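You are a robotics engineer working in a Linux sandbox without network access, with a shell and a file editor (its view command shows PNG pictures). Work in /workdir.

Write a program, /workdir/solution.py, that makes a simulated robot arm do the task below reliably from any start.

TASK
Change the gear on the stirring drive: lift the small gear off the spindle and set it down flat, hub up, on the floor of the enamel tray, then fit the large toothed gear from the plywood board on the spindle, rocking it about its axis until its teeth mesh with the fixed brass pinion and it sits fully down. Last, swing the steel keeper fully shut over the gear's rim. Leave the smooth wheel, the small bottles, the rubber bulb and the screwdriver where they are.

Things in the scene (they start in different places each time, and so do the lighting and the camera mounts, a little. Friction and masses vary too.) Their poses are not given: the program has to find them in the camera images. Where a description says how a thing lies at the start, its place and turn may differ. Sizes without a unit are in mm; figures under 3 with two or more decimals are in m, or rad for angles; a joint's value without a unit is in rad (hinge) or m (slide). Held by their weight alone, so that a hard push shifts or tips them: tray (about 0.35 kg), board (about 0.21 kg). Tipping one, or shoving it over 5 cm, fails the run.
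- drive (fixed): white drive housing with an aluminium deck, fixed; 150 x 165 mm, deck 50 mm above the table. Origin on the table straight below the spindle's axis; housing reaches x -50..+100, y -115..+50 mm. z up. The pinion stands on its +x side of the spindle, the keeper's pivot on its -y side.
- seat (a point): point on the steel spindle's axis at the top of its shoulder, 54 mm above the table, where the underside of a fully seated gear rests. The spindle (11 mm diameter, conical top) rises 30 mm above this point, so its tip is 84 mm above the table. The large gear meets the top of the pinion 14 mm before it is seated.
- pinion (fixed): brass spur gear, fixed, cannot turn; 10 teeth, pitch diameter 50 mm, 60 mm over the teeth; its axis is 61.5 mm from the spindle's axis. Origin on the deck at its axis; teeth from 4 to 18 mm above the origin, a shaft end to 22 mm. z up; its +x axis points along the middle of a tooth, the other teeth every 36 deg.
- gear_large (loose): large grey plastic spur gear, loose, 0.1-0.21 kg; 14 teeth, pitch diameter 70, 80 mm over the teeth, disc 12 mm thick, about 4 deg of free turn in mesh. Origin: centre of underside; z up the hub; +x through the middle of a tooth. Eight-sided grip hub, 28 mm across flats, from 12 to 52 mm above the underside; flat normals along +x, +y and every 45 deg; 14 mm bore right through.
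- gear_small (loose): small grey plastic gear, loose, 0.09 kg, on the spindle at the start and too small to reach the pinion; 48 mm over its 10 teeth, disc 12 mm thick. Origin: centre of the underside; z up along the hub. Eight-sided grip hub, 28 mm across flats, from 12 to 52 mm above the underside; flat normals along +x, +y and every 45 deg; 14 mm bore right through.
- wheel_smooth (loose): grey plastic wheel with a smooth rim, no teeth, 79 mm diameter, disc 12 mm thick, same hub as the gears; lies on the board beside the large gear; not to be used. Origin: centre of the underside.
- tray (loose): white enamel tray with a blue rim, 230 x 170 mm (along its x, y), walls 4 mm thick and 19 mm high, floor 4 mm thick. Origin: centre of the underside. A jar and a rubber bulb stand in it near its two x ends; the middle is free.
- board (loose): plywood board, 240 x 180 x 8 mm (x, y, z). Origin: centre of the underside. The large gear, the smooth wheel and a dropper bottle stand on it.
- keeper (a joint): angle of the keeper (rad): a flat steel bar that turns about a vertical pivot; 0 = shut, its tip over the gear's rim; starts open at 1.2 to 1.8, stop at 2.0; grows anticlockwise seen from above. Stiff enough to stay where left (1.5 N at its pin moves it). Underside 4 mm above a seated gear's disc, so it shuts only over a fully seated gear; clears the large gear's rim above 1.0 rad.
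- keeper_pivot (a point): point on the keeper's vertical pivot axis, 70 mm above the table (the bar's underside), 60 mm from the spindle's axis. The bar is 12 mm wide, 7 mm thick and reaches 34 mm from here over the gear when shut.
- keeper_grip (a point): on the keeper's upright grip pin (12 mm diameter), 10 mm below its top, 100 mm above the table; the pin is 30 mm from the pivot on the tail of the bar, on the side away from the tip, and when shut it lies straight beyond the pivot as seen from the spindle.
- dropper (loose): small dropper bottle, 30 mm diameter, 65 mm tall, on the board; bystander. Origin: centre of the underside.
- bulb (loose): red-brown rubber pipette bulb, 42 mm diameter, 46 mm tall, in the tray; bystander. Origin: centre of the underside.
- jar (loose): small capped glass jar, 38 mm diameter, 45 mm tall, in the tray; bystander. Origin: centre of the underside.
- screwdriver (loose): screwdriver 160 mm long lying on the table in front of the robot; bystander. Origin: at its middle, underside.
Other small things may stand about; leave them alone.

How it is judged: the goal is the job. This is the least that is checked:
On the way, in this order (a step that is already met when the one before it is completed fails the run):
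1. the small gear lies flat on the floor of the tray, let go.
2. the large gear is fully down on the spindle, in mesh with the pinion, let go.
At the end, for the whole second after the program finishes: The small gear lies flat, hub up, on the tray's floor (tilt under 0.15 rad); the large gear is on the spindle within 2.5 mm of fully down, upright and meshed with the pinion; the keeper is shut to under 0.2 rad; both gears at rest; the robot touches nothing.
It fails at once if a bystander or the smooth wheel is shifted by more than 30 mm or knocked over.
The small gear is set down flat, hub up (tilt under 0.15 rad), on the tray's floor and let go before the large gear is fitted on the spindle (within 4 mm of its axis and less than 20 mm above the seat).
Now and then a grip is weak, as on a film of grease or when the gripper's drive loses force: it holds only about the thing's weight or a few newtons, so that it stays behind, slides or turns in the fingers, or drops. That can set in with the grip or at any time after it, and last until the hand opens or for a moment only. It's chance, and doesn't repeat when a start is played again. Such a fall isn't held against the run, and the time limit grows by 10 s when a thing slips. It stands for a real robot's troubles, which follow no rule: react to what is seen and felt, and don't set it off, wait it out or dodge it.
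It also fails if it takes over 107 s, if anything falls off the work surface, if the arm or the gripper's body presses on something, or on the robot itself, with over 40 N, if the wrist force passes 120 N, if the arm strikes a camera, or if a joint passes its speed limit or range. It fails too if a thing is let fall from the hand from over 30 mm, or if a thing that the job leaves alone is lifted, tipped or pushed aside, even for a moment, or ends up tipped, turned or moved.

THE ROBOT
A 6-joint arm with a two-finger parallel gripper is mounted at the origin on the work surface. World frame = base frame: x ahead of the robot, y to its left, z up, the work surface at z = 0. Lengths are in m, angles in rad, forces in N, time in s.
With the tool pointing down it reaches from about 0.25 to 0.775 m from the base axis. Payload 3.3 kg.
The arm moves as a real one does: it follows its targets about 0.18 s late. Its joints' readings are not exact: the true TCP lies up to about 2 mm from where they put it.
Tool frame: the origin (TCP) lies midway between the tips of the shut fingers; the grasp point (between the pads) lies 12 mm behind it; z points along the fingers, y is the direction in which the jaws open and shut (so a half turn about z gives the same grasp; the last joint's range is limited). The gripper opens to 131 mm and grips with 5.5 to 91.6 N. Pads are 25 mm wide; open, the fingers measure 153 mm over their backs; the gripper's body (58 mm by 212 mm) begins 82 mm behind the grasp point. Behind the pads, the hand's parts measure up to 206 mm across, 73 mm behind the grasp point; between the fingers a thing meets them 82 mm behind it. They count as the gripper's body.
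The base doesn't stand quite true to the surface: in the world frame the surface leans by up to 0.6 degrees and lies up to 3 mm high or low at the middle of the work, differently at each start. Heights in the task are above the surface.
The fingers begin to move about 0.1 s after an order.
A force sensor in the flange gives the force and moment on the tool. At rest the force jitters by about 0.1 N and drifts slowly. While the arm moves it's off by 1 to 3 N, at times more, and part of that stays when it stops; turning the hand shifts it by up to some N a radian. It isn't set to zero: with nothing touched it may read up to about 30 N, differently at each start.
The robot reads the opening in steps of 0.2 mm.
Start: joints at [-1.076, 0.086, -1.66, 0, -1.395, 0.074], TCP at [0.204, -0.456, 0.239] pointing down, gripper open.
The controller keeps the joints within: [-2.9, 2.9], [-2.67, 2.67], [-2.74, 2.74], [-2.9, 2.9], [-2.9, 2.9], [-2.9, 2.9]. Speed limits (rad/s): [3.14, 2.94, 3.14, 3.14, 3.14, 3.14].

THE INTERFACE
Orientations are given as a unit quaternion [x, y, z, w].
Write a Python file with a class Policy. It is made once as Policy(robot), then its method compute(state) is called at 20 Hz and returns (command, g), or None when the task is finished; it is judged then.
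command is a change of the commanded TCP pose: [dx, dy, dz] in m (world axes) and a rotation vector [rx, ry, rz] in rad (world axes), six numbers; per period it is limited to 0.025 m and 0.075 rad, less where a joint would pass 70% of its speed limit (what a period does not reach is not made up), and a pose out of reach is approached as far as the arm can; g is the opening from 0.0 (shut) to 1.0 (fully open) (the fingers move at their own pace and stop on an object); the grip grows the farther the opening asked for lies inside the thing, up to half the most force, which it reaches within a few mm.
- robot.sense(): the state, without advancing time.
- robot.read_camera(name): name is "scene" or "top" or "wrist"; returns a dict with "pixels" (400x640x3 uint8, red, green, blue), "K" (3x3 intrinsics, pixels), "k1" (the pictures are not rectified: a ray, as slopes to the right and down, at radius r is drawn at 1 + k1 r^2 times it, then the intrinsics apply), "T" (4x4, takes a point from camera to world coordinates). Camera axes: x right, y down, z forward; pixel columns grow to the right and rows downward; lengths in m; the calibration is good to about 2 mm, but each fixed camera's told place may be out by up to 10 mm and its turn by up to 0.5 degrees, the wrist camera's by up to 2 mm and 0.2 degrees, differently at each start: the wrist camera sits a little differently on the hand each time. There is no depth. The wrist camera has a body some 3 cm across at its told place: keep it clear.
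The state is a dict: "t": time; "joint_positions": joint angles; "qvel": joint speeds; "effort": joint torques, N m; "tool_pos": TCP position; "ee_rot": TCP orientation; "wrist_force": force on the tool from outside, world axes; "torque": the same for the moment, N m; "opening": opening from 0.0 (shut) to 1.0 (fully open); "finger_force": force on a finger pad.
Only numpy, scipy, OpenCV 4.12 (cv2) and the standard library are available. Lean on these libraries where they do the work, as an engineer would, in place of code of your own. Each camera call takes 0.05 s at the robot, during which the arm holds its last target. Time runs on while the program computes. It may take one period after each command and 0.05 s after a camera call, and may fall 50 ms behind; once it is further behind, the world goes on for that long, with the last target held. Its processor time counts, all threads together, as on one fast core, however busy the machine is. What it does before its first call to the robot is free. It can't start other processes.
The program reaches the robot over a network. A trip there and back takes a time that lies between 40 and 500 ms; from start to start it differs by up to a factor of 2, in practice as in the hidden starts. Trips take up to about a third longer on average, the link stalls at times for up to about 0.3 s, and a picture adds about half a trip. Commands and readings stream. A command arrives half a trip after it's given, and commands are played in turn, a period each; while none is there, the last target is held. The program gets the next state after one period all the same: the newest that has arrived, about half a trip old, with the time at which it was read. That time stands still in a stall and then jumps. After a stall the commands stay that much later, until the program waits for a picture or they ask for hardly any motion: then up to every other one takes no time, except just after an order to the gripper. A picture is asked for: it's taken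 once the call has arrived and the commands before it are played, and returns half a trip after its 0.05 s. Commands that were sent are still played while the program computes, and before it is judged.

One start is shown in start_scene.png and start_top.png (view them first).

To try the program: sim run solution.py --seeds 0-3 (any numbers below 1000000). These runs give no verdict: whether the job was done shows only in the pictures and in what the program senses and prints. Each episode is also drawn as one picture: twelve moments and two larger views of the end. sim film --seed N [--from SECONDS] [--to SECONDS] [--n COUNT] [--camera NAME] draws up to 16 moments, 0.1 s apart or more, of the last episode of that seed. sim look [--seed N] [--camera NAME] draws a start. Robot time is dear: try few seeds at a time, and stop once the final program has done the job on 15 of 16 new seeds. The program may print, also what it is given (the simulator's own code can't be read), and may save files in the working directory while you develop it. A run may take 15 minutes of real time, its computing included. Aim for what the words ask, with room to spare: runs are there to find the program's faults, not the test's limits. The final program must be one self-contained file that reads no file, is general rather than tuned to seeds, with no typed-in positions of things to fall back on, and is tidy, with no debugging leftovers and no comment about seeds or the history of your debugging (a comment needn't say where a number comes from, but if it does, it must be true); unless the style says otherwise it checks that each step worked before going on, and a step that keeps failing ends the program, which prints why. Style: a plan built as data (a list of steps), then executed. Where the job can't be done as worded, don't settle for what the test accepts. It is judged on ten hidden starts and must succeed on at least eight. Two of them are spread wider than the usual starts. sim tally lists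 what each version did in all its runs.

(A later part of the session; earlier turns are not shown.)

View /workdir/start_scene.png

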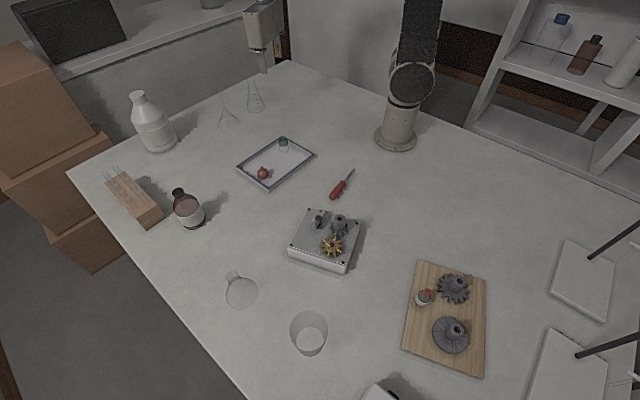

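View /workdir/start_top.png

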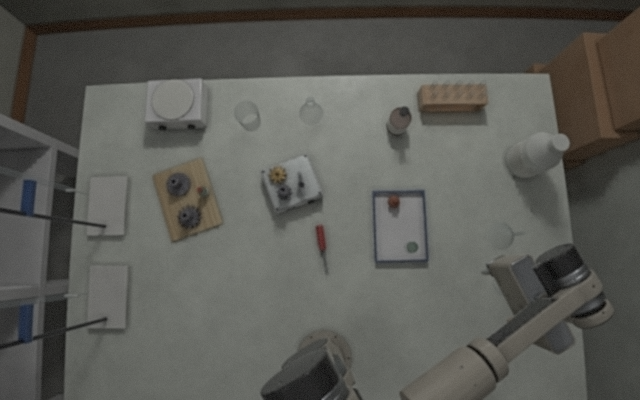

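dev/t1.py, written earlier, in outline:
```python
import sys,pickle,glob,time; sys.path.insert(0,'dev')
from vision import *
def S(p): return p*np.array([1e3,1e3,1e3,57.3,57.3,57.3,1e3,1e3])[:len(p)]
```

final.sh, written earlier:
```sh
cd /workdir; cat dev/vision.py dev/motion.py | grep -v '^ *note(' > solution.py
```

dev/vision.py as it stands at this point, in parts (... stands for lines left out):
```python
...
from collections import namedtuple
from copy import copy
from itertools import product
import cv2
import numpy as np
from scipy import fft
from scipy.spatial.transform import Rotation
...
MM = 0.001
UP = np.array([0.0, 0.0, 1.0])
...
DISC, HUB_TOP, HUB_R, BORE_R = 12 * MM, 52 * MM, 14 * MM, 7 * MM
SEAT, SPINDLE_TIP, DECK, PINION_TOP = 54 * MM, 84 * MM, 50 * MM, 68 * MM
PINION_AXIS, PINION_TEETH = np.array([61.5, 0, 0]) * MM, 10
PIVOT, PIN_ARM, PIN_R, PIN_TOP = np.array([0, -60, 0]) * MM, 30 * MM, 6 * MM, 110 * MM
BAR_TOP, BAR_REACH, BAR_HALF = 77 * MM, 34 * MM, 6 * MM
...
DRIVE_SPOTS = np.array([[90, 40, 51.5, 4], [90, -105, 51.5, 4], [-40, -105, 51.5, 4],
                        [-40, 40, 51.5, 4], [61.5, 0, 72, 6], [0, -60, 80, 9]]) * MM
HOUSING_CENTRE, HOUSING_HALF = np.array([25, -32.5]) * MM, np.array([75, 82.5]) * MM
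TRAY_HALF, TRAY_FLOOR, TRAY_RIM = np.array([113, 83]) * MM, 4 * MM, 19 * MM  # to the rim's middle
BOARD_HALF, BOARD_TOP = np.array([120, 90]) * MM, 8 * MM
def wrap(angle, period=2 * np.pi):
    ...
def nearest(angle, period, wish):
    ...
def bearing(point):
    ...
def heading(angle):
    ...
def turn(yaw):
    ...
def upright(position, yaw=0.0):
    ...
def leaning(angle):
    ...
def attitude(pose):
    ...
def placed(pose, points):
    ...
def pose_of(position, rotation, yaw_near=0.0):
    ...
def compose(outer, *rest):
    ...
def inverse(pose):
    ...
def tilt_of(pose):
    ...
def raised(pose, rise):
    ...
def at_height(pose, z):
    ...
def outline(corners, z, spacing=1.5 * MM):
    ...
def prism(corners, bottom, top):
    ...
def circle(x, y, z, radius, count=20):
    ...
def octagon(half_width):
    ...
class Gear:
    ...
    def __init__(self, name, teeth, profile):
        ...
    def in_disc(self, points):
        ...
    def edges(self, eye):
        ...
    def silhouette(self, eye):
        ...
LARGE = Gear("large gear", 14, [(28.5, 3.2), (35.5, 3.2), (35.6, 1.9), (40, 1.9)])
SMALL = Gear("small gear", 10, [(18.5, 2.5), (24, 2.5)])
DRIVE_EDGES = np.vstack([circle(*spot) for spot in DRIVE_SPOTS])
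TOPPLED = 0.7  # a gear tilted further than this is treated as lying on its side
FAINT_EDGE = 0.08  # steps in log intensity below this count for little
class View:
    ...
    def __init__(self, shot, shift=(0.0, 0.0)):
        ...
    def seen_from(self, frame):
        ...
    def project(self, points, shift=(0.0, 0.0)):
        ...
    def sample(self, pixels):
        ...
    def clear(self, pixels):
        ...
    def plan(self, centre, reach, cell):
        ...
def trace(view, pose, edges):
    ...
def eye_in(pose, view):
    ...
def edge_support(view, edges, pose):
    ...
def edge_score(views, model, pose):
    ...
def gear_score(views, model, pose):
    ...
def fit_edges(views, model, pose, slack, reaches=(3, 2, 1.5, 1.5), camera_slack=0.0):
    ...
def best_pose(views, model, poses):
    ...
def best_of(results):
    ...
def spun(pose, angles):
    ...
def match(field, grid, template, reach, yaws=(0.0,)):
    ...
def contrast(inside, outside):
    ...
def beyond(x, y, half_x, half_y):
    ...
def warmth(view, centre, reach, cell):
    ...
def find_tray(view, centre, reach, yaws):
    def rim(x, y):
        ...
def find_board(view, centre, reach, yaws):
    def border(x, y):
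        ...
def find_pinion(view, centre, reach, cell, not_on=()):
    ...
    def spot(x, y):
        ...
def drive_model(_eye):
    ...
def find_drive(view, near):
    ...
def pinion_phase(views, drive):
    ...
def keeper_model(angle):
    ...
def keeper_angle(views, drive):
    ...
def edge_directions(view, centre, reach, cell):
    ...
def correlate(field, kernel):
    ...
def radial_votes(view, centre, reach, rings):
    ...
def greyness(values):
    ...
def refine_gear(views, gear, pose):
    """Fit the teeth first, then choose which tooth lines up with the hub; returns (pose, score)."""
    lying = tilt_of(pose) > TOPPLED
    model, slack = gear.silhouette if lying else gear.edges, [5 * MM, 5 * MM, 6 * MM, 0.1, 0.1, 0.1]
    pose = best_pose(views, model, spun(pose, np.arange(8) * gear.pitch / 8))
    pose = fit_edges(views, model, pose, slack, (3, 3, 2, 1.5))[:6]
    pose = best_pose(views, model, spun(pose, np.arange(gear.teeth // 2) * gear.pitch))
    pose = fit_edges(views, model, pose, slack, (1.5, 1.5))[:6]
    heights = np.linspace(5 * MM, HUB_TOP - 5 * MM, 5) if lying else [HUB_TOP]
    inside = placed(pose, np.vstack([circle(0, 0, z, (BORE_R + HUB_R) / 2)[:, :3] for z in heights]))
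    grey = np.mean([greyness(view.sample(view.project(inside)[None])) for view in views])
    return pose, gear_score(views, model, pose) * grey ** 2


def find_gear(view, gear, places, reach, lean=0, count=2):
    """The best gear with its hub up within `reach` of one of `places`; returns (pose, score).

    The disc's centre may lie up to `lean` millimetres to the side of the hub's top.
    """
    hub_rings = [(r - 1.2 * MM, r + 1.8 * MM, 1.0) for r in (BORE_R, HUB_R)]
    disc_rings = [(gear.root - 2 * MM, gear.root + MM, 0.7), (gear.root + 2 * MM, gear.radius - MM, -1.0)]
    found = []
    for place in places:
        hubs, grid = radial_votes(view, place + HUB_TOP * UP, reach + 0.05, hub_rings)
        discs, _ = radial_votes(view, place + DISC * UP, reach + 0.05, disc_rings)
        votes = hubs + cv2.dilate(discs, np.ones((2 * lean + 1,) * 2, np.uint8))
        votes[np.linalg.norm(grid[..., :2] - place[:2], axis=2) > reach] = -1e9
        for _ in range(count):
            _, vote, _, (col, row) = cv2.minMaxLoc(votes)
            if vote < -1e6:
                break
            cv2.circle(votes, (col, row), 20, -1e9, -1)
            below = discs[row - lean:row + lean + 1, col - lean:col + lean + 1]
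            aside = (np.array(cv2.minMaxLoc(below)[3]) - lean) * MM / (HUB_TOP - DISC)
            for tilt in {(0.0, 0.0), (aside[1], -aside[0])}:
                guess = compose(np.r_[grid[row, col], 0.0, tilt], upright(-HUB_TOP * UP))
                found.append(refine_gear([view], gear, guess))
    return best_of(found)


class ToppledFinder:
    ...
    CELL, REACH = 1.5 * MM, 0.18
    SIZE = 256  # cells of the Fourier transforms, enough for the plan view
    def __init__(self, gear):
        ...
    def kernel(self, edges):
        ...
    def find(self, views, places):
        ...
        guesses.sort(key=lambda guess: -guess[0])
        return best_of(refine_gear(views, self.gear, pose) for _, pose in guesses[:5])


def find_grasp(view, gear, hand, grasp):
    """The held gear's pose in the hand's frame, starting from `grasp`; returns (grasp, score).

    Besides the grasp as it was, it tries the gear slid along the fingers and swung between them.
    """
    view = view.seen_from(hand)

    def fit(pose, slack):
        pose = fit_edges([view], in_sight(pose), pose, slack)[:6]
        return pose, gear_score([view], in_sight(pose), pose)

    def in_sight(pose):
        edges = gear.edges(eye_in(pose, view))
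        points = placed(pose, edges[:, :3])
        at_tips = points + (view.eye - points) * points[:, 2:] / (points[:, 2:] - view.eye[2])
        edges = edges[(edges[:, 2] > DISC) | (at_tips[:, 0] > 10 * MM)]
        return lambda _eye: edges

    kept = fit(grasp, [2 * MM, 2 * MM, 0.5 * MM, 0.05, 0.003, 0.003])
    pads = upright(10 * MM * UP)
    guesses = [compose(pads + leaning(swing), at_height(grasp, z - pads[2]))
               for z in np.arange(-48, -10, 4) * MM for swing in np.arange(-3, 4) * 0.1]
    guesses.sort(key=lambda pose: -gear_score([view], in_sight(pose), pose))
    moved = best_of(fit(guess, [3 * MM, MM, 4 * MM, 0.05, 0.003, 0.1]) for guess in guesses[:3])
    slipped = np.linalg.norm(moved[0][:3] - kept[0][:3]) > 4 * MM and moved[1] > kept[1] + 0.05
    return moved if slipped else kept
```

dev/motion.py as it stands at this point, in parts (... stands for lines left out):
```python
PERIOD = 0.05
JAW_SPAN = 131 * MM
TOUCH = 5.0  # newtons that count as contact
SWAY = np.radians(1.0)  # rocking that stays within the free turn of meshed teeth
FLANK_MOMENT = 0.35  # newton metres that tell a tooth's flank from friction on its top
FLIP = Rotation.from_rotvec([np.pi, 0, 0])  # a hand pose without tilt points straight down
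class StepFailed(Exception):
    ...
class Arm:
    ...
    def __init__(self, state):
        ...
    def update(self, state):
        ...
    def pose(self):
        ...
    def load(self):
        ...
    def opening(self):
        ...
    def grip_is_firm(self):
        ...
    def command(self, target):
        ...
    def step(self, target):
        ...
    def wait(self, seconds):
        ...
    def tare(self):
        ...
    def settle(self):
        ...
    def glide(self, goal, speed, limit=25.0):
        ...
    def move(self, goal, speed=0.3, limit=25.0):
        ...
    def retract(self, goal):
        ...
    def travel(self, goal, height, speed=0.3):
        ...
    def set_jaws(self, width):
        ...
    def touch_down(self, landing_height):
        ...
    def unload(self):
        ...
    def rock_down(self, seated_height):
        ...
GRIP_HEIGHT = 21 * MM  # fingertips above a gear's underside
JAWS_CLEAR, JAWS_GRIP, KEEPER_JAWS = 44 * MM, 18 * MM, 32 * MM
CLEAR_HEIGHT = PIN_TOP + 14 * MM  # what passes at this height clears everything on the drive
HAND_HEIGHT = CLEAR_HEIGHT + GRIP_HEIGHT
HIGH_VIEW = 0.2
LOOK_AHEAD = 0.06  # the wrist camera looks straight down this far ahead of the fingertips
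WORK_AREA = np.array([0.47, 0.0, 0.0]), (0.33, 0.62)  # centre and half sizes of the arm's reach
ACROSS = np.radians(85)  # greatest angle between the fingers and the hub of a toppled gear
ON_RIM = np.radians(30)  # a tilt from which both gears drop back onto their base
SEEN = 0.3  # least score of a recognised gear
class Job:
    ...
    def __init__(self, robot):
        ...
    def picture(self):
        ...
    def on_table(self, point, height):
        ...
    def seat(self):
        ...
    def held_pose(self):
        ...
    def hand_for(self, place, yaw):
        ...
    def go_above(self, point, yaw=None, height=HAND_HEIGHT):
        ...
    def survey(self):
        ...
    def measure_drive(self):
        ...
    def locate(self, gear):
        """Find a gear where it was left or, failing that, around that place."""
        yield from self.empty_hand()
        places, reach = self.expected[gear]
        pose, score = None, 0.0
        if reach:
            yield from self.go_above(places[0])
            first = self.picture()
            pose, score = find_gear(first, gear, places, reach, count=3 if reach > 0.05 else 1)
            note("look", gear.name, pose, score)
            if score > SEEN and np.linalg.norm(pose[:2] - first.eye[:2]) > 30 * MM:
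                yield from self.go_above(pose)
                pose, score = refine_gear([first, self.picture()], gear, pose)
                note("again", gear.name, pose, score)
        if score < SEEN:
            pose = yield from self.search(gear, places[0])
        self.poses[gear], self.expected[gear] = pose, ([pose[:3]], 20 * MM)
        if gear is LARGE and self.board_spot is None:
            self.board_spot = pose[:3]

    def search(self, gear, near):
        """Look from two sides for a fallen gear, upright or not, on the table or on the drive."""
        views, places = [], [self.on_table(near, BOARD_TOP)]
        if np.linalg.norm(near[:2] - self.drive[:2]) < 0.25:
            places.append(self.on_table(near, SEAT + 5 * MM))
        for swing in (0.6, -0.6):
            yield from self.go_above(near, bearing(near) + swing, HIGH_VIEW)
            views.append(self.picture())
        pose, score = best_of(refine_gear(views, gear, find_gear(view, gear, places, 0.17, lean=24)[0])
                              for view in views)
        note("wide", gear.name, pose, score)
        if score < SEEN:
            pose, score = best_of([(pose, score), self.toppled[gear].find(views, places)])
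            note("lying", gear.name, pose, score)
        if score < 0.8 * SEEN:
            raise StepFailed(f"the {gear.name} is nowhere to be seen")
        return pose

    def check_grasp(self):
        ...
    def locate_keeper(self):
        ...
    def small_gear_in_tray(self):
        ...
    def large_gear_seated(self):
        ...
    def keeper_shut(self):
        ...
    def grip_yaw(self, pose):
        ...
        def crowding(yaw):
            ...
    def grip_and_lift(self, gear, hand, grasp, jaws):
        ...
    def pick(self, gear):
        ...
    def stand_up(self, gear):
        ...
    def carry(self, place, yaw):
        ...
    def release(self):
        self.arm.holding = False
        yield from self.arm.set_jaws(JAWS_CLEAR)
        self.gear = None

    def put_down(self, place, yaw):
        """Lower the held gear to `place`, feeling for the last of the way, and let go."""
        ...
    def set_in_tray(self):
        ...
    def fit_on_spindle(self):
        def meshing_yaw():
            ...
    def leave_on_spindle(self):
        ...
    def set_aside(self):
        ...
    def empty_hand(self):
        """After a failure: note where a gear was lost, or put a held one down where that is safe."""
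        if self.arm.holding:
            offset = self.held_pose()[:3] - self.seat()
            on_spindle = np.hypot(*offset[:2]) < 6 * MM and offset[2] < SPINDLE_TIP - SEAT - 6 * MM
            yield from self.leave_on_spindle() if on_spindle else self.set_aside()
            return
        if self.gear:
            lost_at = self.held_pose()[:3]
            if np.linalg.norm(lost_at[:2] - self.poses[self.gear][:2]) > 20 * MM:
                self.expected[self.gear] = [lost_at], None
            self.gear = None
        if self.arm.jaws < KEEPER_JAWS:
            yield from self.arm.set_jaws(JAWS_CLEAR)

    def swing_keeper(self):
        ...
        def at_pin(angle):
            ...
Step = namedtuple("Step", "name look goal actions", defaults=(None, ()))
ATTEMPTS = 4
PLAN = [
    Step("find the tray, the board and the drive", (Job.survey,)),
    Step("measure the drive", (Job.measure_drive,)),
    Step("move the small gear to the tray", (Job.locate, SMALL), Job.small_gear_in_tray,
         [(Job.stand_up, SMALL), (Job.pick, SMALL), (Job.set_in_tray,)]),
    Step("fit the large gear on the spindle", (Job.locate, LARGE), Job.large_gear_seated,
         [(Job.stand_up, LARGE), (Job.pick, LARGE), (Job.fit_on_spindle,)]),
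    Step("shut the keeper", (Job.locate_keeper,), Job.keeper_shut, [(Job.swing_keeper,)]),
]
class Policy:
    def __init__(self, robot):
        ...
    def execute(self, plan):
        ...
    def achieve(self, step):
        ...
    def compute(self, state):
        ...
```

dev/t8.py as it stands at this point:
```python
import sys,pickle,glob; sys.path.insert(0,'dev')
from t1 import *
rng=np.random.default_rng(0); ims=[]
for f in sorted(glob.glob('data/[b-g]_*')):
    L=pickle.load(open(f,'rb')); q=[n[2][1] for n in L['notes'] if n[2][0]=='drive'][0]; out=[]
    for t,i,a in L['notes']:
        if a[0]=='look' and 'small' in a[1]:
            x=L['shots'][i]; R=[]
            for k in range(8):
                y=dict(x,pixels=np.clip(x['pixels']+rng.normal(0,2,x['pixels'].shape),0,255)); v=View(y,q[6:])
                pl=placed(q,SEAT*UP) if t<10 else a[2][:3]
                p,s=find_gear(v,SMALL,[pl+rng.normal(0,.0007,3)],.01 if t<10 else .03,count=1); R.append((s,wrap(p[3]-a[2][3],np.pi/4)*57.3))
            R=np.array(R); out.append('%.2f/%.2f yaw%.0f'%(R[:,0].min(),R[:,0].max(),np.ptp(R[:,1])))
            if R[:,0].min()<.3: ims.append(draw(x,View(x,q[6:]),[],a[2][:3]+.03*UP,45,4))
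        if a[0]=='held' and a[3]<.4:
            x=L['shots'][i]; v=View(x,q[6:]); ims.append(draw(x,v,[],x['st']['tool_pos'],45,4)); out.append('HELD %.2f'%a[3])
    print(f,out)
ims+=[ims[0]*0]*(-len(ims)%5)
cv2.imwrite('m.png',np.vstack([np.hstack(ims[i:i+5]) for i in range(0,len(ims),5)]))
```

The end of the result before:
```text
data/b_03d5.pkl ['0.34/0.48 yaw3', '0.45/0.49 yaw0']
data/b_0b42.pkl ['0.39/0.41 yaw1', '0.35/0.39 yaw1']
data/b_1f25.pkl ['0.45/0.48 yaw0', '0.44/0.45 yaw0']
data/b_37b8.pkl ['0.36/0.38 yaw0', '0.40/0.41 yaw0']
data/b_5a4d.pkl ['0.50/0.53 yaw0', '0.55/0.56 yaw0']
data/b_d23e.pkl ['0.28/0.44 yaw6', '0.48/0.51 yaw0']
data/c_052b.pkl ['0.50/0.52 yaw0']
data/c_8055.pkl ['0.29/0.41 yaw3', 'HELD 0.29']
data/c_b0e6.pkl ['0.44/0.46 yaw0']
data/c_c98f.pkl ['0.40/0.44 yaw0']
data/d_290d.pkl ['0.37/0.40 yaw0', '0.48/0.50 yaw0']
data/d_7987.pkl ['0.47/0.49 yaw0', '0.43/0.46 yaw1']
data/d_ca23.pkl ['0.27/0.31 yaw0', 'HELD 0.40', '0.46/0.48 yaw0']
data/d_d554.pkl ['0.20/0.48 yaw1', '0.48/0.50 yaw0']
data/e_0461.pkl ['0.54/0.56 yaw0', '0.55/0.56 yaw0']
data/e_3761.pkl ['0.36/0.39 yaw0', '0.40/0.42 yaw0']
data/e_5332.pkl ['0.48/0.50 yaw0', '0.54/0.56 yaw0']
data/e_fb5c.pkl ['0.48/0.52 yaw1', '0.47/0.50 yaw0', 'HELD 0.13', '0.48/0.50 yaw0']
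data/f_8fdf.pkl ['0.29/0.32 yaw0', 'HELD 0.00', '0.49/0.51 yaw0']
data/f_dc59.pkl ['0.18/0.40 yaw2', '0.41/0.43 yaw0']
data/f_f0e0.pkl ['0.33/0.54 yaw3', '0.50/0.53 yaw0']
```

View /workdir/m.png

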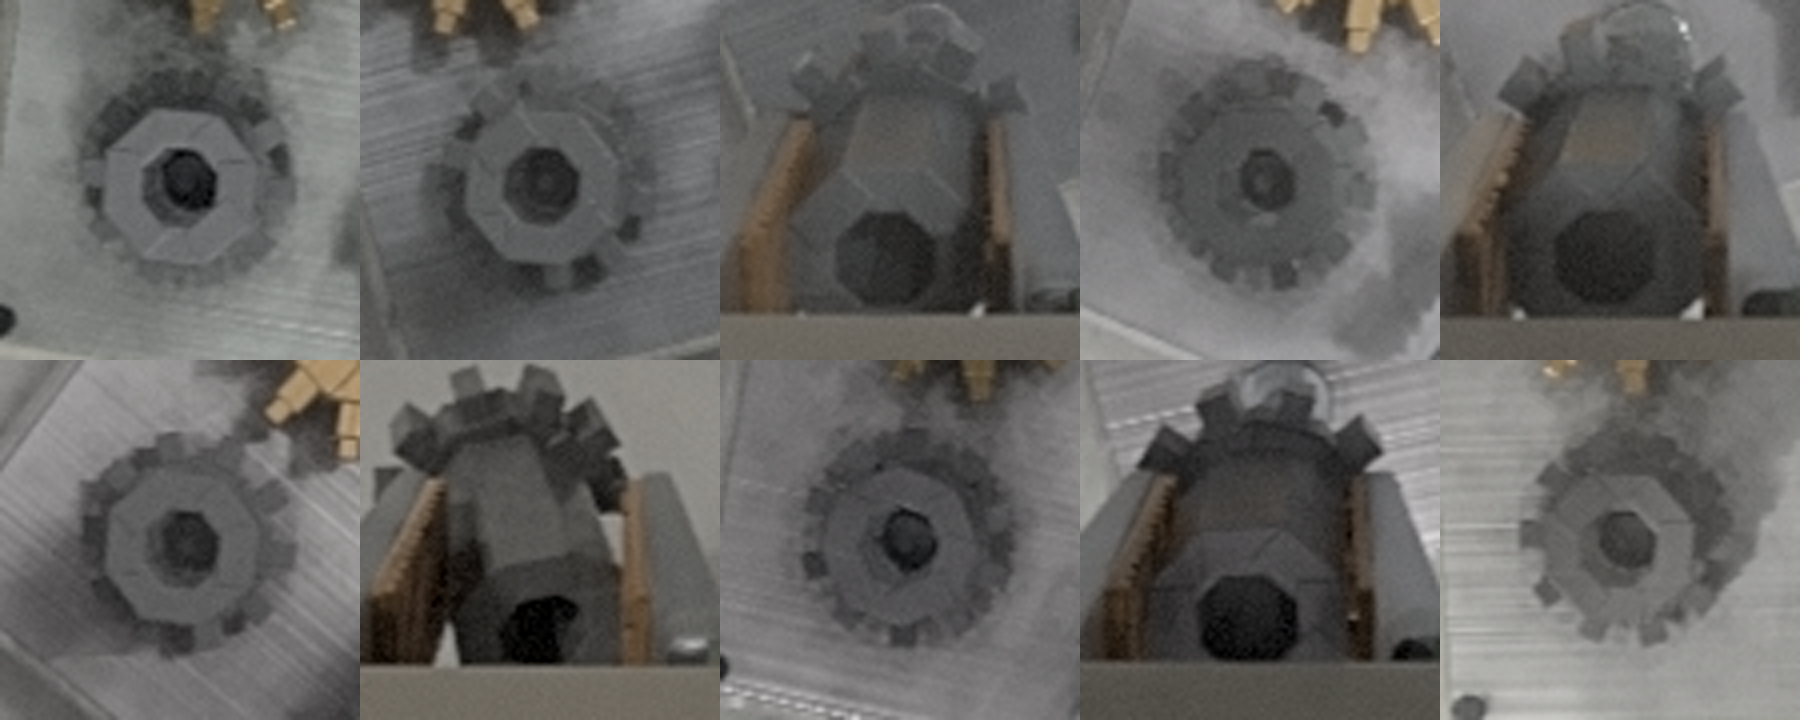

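```bash
cd /workdir; python3 - <<'E'
v=open('dev/vision.py').read()
v=v.replace('''    pose = best_pose(views, model, spun(pose, np.arange(8) * gear.pitch / 8))
    pose = fit_edges(views, model, pose, slack, (3, 3, 2, 1.5))[:6]
''','''    for reaches in ((3, 3), (2, 1.5)):
        pose = best_pose(views, model, spun(pose, np.arange(8) * gear.pitch / 8))
        pose = fit_edges(views, model, pose, slack, reaches)[:6]
''')
v=v.replace('''    found = []
    for place in places:
''','''    found = [] if lean else [refine_gear([view], gear, upright(place)) for place in places]
    for place in places:
''')
v=v.replace('''    kept = fit(grasp, [2 * MM''','''    on_flats = spun(grasp, nearest(grasp[3], np.pi / 4, 0.0) - grasp[3] + np.arange(4) * np.pi / 4)
    grasp = max([grasp, *on_flats], key=lambda pose: fit(pose, [2 * MM, 2 * MM, 0, 0, 0, 0])[1])
    kept = fit(grasp, [2 * MM''')
v=v.replace('''    Besides the grasp as it was, it tries the gear slid along the fingers and swung between them.
''','''    Besides the grasp as it was, it tries the gear turned onto its flats by the jaws, slid along the
    fingers and swung between them.
''')
open('dev/vision.py','w').write(v)
s=open('dev/motion.py').read()
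s=s.replace('''        if score < SEEN:
            pose = yield from self.search(gear, places[0])
''','''        as_left = pose is not None and np.linalg.norm(pose[:3] - places[0]) < 6 * MM and tilt_of(pose) < 0.05
        if score < (0.7 * SEEN if as_left else SEEN):
            pose = yield from self.search(gear, places[0])
''')
s=s.replace('''        self.gear = None

    def put_down''','''        self.gear = None
        yield from self.arm.retract(raised(self.arm.target, 3 * MM))  # the fingertips may rest on the disc

    def put_down''')
open('dev/motion.py','w').write(s)
E
python3 dev/t8.py
cat > dev/t9.py <<'E'
import sys,pickle,glob,time; sys.path.insert(0,'dev')
from t1 import *
for f in sorted(glob.glob('data/[b-g]_*')):
    L=pickle.load(open(f,'rb')); q=[n[2][1] for n in L['notes'] if n[2][0]=='drive'][0]; out=[]
    for t,i,a in L['notes']:
        x=L['shots'][i]
        if a[0]=='held':
            v=View(x,q[6:]); hand=pose_of(x['st']['tool_pos'],Rotation.from_quat(x['st']['ee_rot'])*Rotation.from_rotvec([np.pi,0,0])); g=LARGE if 'large' in a[1] else SMALL
            p,s=find_grasp(v,g,hand,upright([0,0,-.021],a[2][3]+np.pi/4)); out.append('%s %.2f dy%.1f z%.0f'%(g.name[0],s,wrap(p[3]-a[2][3],np.pi)*57.3,p[2]*1e3))
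        if a[0]=='held' and 'small' in a[1] and len(out)==1:   # spindle empty: what does a false match score?
            out.append('empty %.2f'%find_gear(View(x,q[6:]),SMALL,[placed(q,SEAT*UP)],.01,count=1)[1])
    print(f,out)
E
python3 dev/t9.py
```

```text
data/b_03d5.pkl ['0.33/0.48 yaw3', '0.45/0.49 yaw0']
data/b_0b42.pkl ['0.40/0.41 yaw1', '0.36/0.39 yaw1']
data/b_1f25.pkl ['0.45/0.48 yaw0', '0.44/0.46 yaw0']
data/b_37b8.pkl ['0.36/0.38 yaw0', '0.40/0.41 yaw0']
data/b_5a4d.pkl ['0.51/0.53 yaw0', '0.55/0.56 yaw0']
data/b_d23e.pkl ['0.27/0.33 yaw6', '0.48/0.51 yaw0']
data/c_052b.pkl ['0.50/0.52 yaw0']
data/c_8055.pkl ['0.38/0.41 yaw0', 'HELD 0.29']
data/c_b0e6.pkl ['0.44/0.46 yaw0']
data/c_c98f.pkl ['0.40/0.44 yaw0']
data/d_290d.pkl ['0.37/0.40 yaw0', '0.48/0.50 yaw0']
data/d_7987.pkl ['0.47/0.48 yaw0', '0.43/0.47 yaw1']
data/d_ca23.pkl ['0.26/0.31 yaw9', 'HELD 0.40', '0.46/0.48 yaw0']
data/d_d554.pkl ['0.47/0.48 yaw0', '0.48/0.50 yaw0']
data/e_0461.pkl ['0.55/0.56 yaw0', '0.55/0.56 yaw0']
data/e_3761.pkl ['0.36/0.39 yaw0', '0.29/0.42 yaw3']
data/e_5332.pkl ['0.48/0.50 yaw0', '0.54/0.55 yaw0']
data/e_fb5c.pkl ['0.48/0.52 yaw1', '0.47/0.50 yaw0', 'HELD 0.13', '0.49/0.50 yaw0']
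data/f_8fdf.pkl ['0.29/0.40 yaw4', 'HELD 0.00', '0.50/0.52 yaw0']
data/f_dc59.pkl ['0.38/0.40 yaw0', '0.41/0.43 yaw0']
data/f_f0e0.pkl ['0.52/0.54 yaw0', '0.51/0.53 yaw0']
data/b_03d5.pkl ['s 0.66 dy-0.0 z-21', 'empty 0.14', 's 0.70 dy-0.0 z-21', 'l 0.70 dy0.0 z-21', 'l 0.71 dy0.1 z-21']
data/b_0b42.pkl ['s 0.51 dy-0.1 z-21', 'empty 0.11', 's 0.57 dy-0.1 z-21', 'l 0.46 dy0.0 z-21', 'l 0.50 dy0.1 z-21']
data/b_1f25.pkl ['s 0.60 dy-0.0 z-21', 'empty 0.11', 's 0.60 dy-0.0 z-21', 'l 0.56 dy-0.0 z-21', 'l 0.55 dy0.1 z-21']
data/b_37b8.pkl ['s 0.57 dy0.1 z-21', 'empty 0.15', 's 0.52 dy-0.0 z-21', 'l 0.65 dy0.0 z-21', 'l 0.66 dy0.1 z-21']
data/b_5a4d.pkl ['s 0.44 dy-0.0 z-21', 'empty 0.11', 's 0.56 dy0.0 z-21', 'l 0.58 dy0.0 z-21', 'l 0.57 dy0.1 z-21']
data/b_d23e.pkl ['s 0.58 dy0.1 z-21', 'empty 0.06', 's 0.68 dy0.2 z-21', 'l 0.63 dy0.0 z-21', 'l 0.61 dy0.0 z-21']
data/c_052b.pkl ['s 0.44 dy0.1 z-21', 'empty 0.13']
data/c_8055.pkl ['s 0.28 dy0.3 z-21', 'empty 0.11']
data/c_b0e6.pkl ['s 0.50 dy-0.1 z-21', 'empty 0.11']
data/c_c98f.pkl ['s 0.65 dy0.0 z-21', 'empty 0.06']
data/d_290d.pkl ['s 0.50 dy-0.0 z-21', 'empty 0.12', 's 0.71 dy-0.1 z-21', 'l 0.70 dy0.0 z-21', 'l 0.62 dy0.0 z-21', 'l 0.47 dy0.2 z-21', 'l 0.51 dy0.0 z-21', 'l 0.51 dy-0.1 z-21']
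data/d_7987.pkl ['s 0.59 dy-0.0 z-21', 'empty 0.15', 's 0.63 dy0.0 z-21', 'l 0.54 dy-0.0 z-14', 'l 0.62 dy0.0 z-22', 'l 0.61 dy0.1 z-22']
data/d_ca23.pkl ['s 0.40 dy0.0 z-21', 'empty 0.15', 's 0.56 dy-0.0 z-21', 'l 0.51 dy-0.0 z-21', 'l 0.59 dy0.0 z-21', 'l 0.50 dy-0.1 z-21']
data/d_d554.pkl ['s 0.45 dy0.1 z-21', 'empty 0.11', 's 0.53 dy-0.1 z-21', 'l 0.57 dy0.1 z-21', 'l 0.51 dy-0.1 z-21', 'l 0.51 dy0.3 z-21']
data/e_0461.pkl ['s 0.50 dy-0.1 z-21', 'empty 0.08', 'l 0.64 dy-0.1 z-22', 'l 0.58 dy-0.0 z-21']
data/e_3761.pkl ['s 0.48 dy0.1 z-21', 'empty 0.00', 'l 0.56 dy-0.1 z-21', 'l 0.51 dy0.2 z-21', 'l 0.51 dy-0.0 z-21', 'l 0.50 dy0.1 z-21']
data/e_5332.pkl ['s 0.61 dy0.1 z-21', 'empty 0.06', 'l 0.71 dy0.0 z-21', 'l 0.68 dy-0.0 z-21']
data/e_fb5c.pkl ['s 0.50 dy-0.1 z-21', 'empty 0.08', 's 0.10 dy89.5 z-21', 'l 0.52 dy-0.0 z-21', 'l 0.59 dy0.2 z-21']
data/f_8fdf.pkl ['s 0.66 dy-87.2 z-21', 'empty 0.15', 'l 0.70 dy0.0 z-22', 'l 0.63 dy0.1 z-22']
data/f_dc59.pkl ['s 0.61 dy-0.1 z-21', 'empty 0.10', 's 0.67 dy0.0 z-21', 'l 0.61 dy0.0 z-21', 'l 0.60 dy-0.0 z-21']
data/f_f0e0.pkl ['s 0.51 dy0.1 z-21', 'empty 0.10', 's 0.61 dy-0.0 z-21', 'l 0.64 dy0.0 z-22', 'l 0.59 dy0.0 z-21']
```

```bash
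cd /workdir; sh dev/final.sh; sim run solution.py --seeds 200-207 | grep -v -e 'done: [fm][ie][na]' -e printed -e drawn
```

```text
seed 200: ran (57.94 s, 0.69 s of it while the program computed)
  peaks (forces smoothed over 0.04 s; joint_speed as a share of its limit): {'wrist_N': 34.99, 'joint_speed': 0.43}
     23.1 s  done: move the small gear to the tray
     45.6 s  done: fit the large gear on the spindle
     56.2 s  done: shut the keeper
seed 201: ran (59.46 s, 0.64 s of it while the program computed)
  peaks (forces smoothed over 0.04 s; joint_speed as a share of its limit): {'wrist_N': 15.41, 'joint_speed': 0.44}
     23.3 s  done: move the small gear to the tray
     47.5 s  done: fit the large gear on the spindle
     57.8 s  done: shut the keeper
seed 202: ran (56.83 s, 0.71 s of it while the program computed)
  peaks (forces smoothed over 0.04 s; joint_speed as a share of its limit): {'wrist_N': 21.69, 'joint_speed': 0.44}
     23.1 s  done: move the small gear to the tray
     45.1 s  done: fit the large gear on the spindle
     55.2 s  done: shut the keeper
seed 203: ran (61.58 s, 0.65 s of it while the program computed)
  peaks (forces smoothed over 0.04 s; joint_speed as a share of its limit): {'wrist_N': 17.4, 'joint_speed': 0.44}
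     24.1 s  done: move the small gear to the tray
     48.8 s  done: fit the large gear on the spindle
     59.9 s  done: shut the keeper
seed 204: ran (59.06 s, 0.74 s of it while the program computed)
  peaks (forces smoothed over 0.04 s; joint_speed as a share of its limit): {'wrist_N': 23.71, 'joint_speed': 0.43}
     22.8 s  done: move the small gear to the tray
     46.8 s  done: fit the large gear on the spindle
     57.4 s  done: shut the keeper
seed 205: ran (58.97 s, 0.81 s of it while the program computed)
  peaks (forces smoothed over 0.04 s; joint_speed as a share of its limit): {'wrist_N': 16.28, 'joint_speed': 0.43}
     23.0 s  done: move the small gear to the tray
     46.6 s  done: fit the large gear on the spindle
     57.2 s  done: shut the keeper
seed 206: ran (60.44 s, 0.67 s of it while the program computed)
  peaks (forces smoothed over 0.04 s; joint_speed as a share of its limit): {'wrist_N': 24.91, 'joint_speed': 0.43}
     24.6 s  done: move the small gear to the tray
     47.8 s  done: fit the large gear on the spindle
     58.8 s  done: shut the keeper
seed 207: ran (57.92 s, 0.68 s of it while the program computed)
  peaks (forces smoothed over 0.04 s; joint_speed as a share of its limit): {'wrist_N': 22.41, 'joint_speed': 0.44}
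     23.6 s  done: move the small gear to the tray
     45.8 s  done: fit the large gear on the spindle
     56.2 s  done: shut the keeper
8 run
```

```bash
cd /workdir; sim run solution.py --seeds 208-215 | grep -v -e 'done: [fm][ie][na]' -e printed -e drawn; python3 -c "
import cv2,numpy as np,glob
for k,r in enumerate((range(200,208),range(208,216))):
    im=[cv2.imread(glob.glob(f'pics/film_*_{s}.png')[0]) for s in r]
    im=[np.hstack([i[675:975,130:470],cv2.resize(i[20:210,40:250],(332,300)),cv2.resize(i[470:660,940:1150],(332,300))]) for i in im]
    cv2.imwrite(f'm{k}.png',np.vstack([np.hstack(im[i:i+2]) for i in range(0,8,2)]))"; sim tally
```

View /workdir/m0.png

View /workdir/m1.png

```text
seed 208: ran (56.27 s, 0.71 s of it while the program computed)
  peaks (forces smoothed over 0.04 s; joint_speed as a share of its limit): {'wrist_N': 22.43, 'joint_speed': 0.43}
     22.2 s  done: move the small gear to the tray
     44.7 s  done: fit the large gear on the spindle
     54.6 s  done: shut the keeper
seed 209: ran (61.58 s, 0.71 s of it while the program computed)
  peaks (forces smoothed over 0.04 s; joint_speed as a share of its limit): {'wrist_N': 19.77, 'joint_speed': 0.42}
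     24.6 s  done: move the small gear to the tray
     49.0 s  done: fit the large gear on the spindle
     59.9 s  done: shut the keeper
seed 210: ran (59.99 s, 0.61 s of it while the program computed)
  peaks (forces smoothed over 0.04 s; joint_speed as a share of its limit): {'wrist_N': 30.02, 'joint_speed': 0.42}
     23.9 s  done: move the small gear to the tray
     47.3 s  done: fit the large gear on the spindle
     58.3 s  done: shut the keeper
seed 211: ran (59.56 s, 0.68 s of it while the program computed)
  peaks (forces smoothed over 0.04 s; joint_speed as a share of its limit): {'wrist_N': 20.47, 'joint_speed': 0.44}
     23.7 s  done: move the small gear to the tray
     47.3 s  done: fit the large gear on the spindle
     57.9 s  done: shut the keeper
seed 212: ran (64.22 s, 0.73 s of it while the program computed)
  peaks (forces smoothed over 0.04 s; joint_speed as a share of its limit): {'wrist_N': 19.7, 'joint_speed': 0.44}
     22.6 s  done: move the small gear to the tray
     33.1 s  fit the large gear on the spindle: the gear slipped out of the fingers
     52.7 s  done: fit the large gear on the spindle
     62.6 s  done: shut the keeper
seed 213: ran (59.88 s, 0.78 s of it while the program computed)
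  peaks (forces smoothed over 0.04 s; joint_speed as a share of its limit): {'wrist_N': 24.22, 'joint_speed': 0.45}
     24.0 s  done: move the small gear to the tray
     47.0 s  done: fit the large gear on the spindle
     58.1 s  done: shut the keeper
seed 214: ran (59.48 s, 0.65 s of it while the program computed)
  peaks (forces smoothed over 0.04 s; joint_speed as a share of its limit): {'wrist_N': 15.25, 'joint_speed': 0.44}
     23.5 s  done: move the small gear to the tray
     47.0 s  done: fit the large gear on the spindle
     57.8 s  done: shut the keeper
seed 215: ran (56.85 s, 0.62 s of it while the program computed)
  peaks (forces smoothed over 0.04 s; joint_speed as a share of its limit): {'wrist_N': 18.72, 'joint_speed': 0.44}
     22.8 s  done: move the small gear to the tray
     45.2 s  done: fit the large gear on the spindle
     55.3 s  done: shut the keeper
8 run
version 1, dev/p0.py: 1 runs, on seeds 1; peak wrist force 2 N, highest fall 0 mm, largest shift of a thing to be left alone 0 mm
version 2, dev/p1.py: 4 runs, on seeds 1-4; peak wrist force 3 N, highest fall 0 mm, largest shift of a thing to be left alone 0 mm
version 3, dev/run.py: 2 runs, on seeds 3-4; peak wrist force 42 N, highest fall 0 mm, largest shift of a thing to be left alone 0 mm
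version 4, dev/run.py: 6 runs, on seeds 5-10; peak wrist force 50 N, highest fall 0 mm, largest shift of a thing to be left alone 0 mm
version 5, dev/run.py: 4 runs, on seeds 11-14; peak wrist force 6 N, highest fall 93 mm, largest shift of a thing to be left alone 1 mm
version 6, dev/run.py: 4 runs, on seeds 15-18; peak wrist force 28 N, highest fall 101 mm, largest shift of a thing to be left alone 0 mm
version 7, dev/run.py: 4 runs, on seeds 19-22; peak wrist force 35 N, highest fall 93 mm, largest shift of a thing to be left alone 0 mm
version 8, solution.py: 8 runs, on seeds 100-107; peak wrist force 37 N, highest fall 0 mm, largest shift of a thing to be left alone 0 mm
version 9, dev/run.py: 3 runs, on seeds 103,105,107; peak wrist force 27 N, highest fall 0 mm, largest shift of a thing to be left alone 0 mm
version 10, solution.py as it stands: 16 runs, on seeds 200-215; peak wrist force 35 N, highest fall 0 mm, largest shift of a thing to be left alone 0 mm
```

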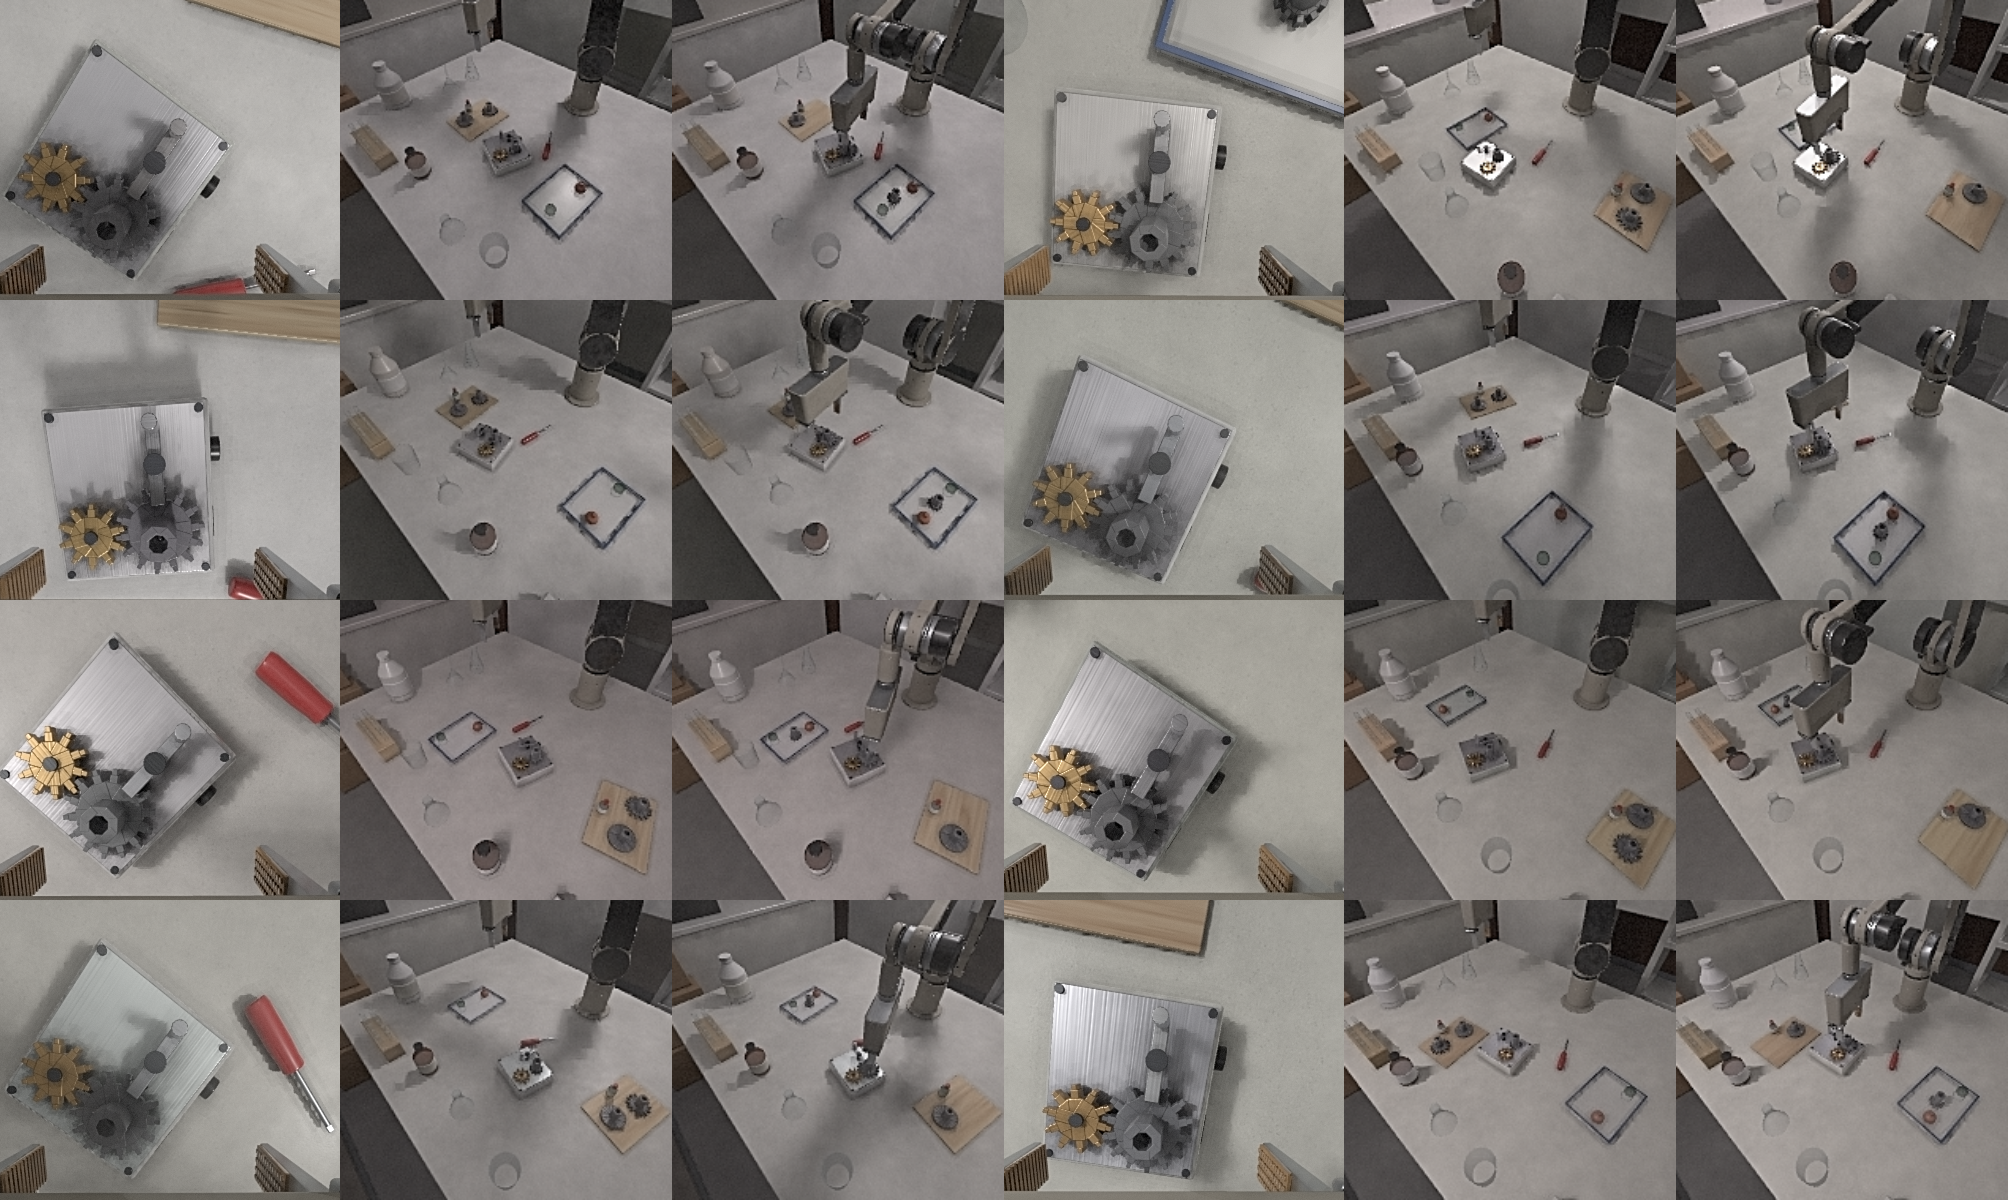

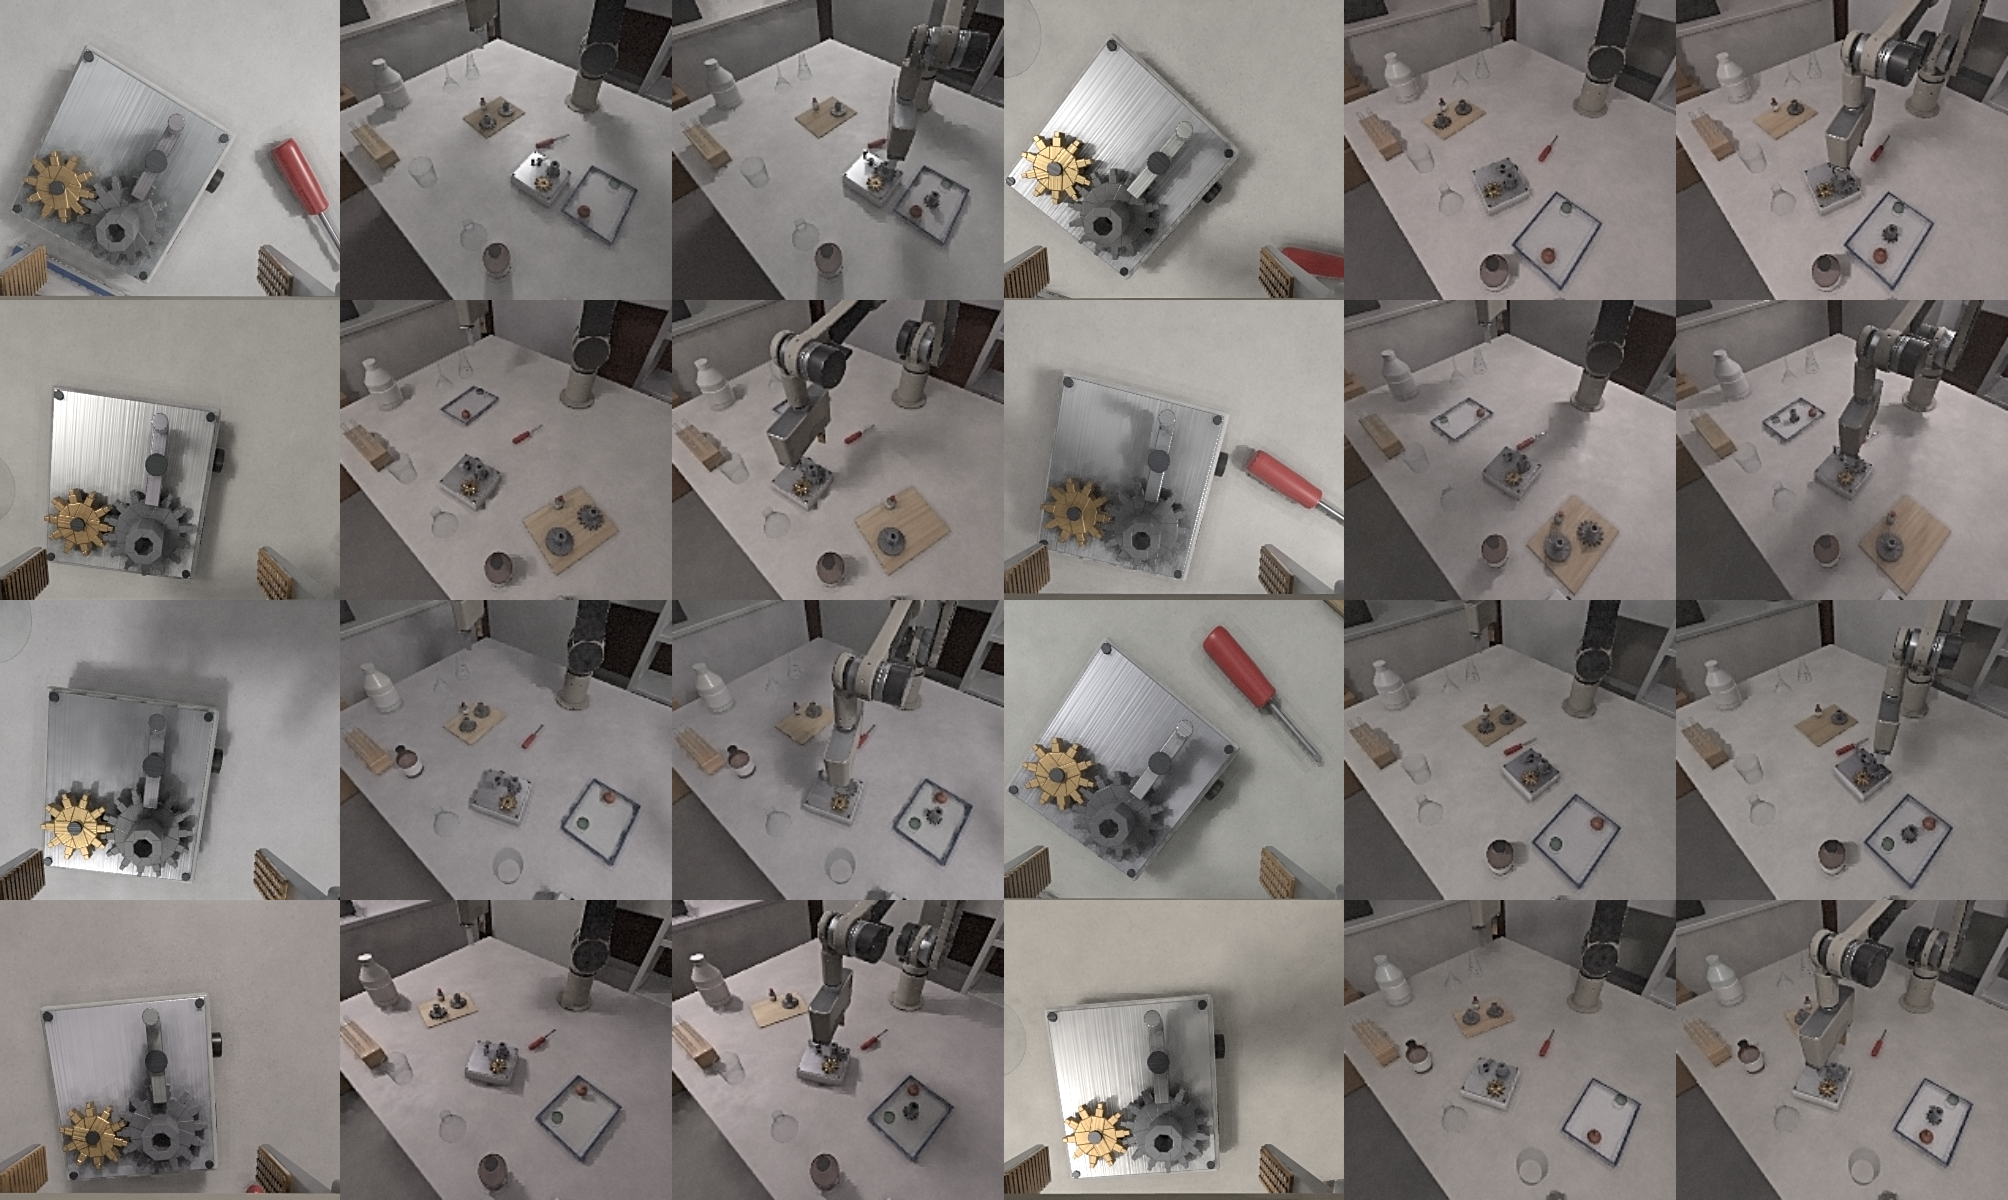

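```bash
cd /workdir; grep -n -i -E 'seed|note\(|debug|pickle|open\(' solution.py; wc -l solution.py; python3 - <<'E'
import re,ast
s=open('solution.py').read(); t=ast.parse(s)
names={n.name for n in ast.walk(t) if isinstance(n,(ast.FunctionDef,ast.ClassDef))}|set(re.findall(r'\b[A-Z][A-Z_]+\b',s))
print('used once:',[n for n in names if len(re.findall(r'\b'+n+r'\b',s))<2])
E
```

```text
1121 solution.py
used once: ['BORDER_REPLICATE', 'compute', 'INTER_CUBIC', 'Policy']
```

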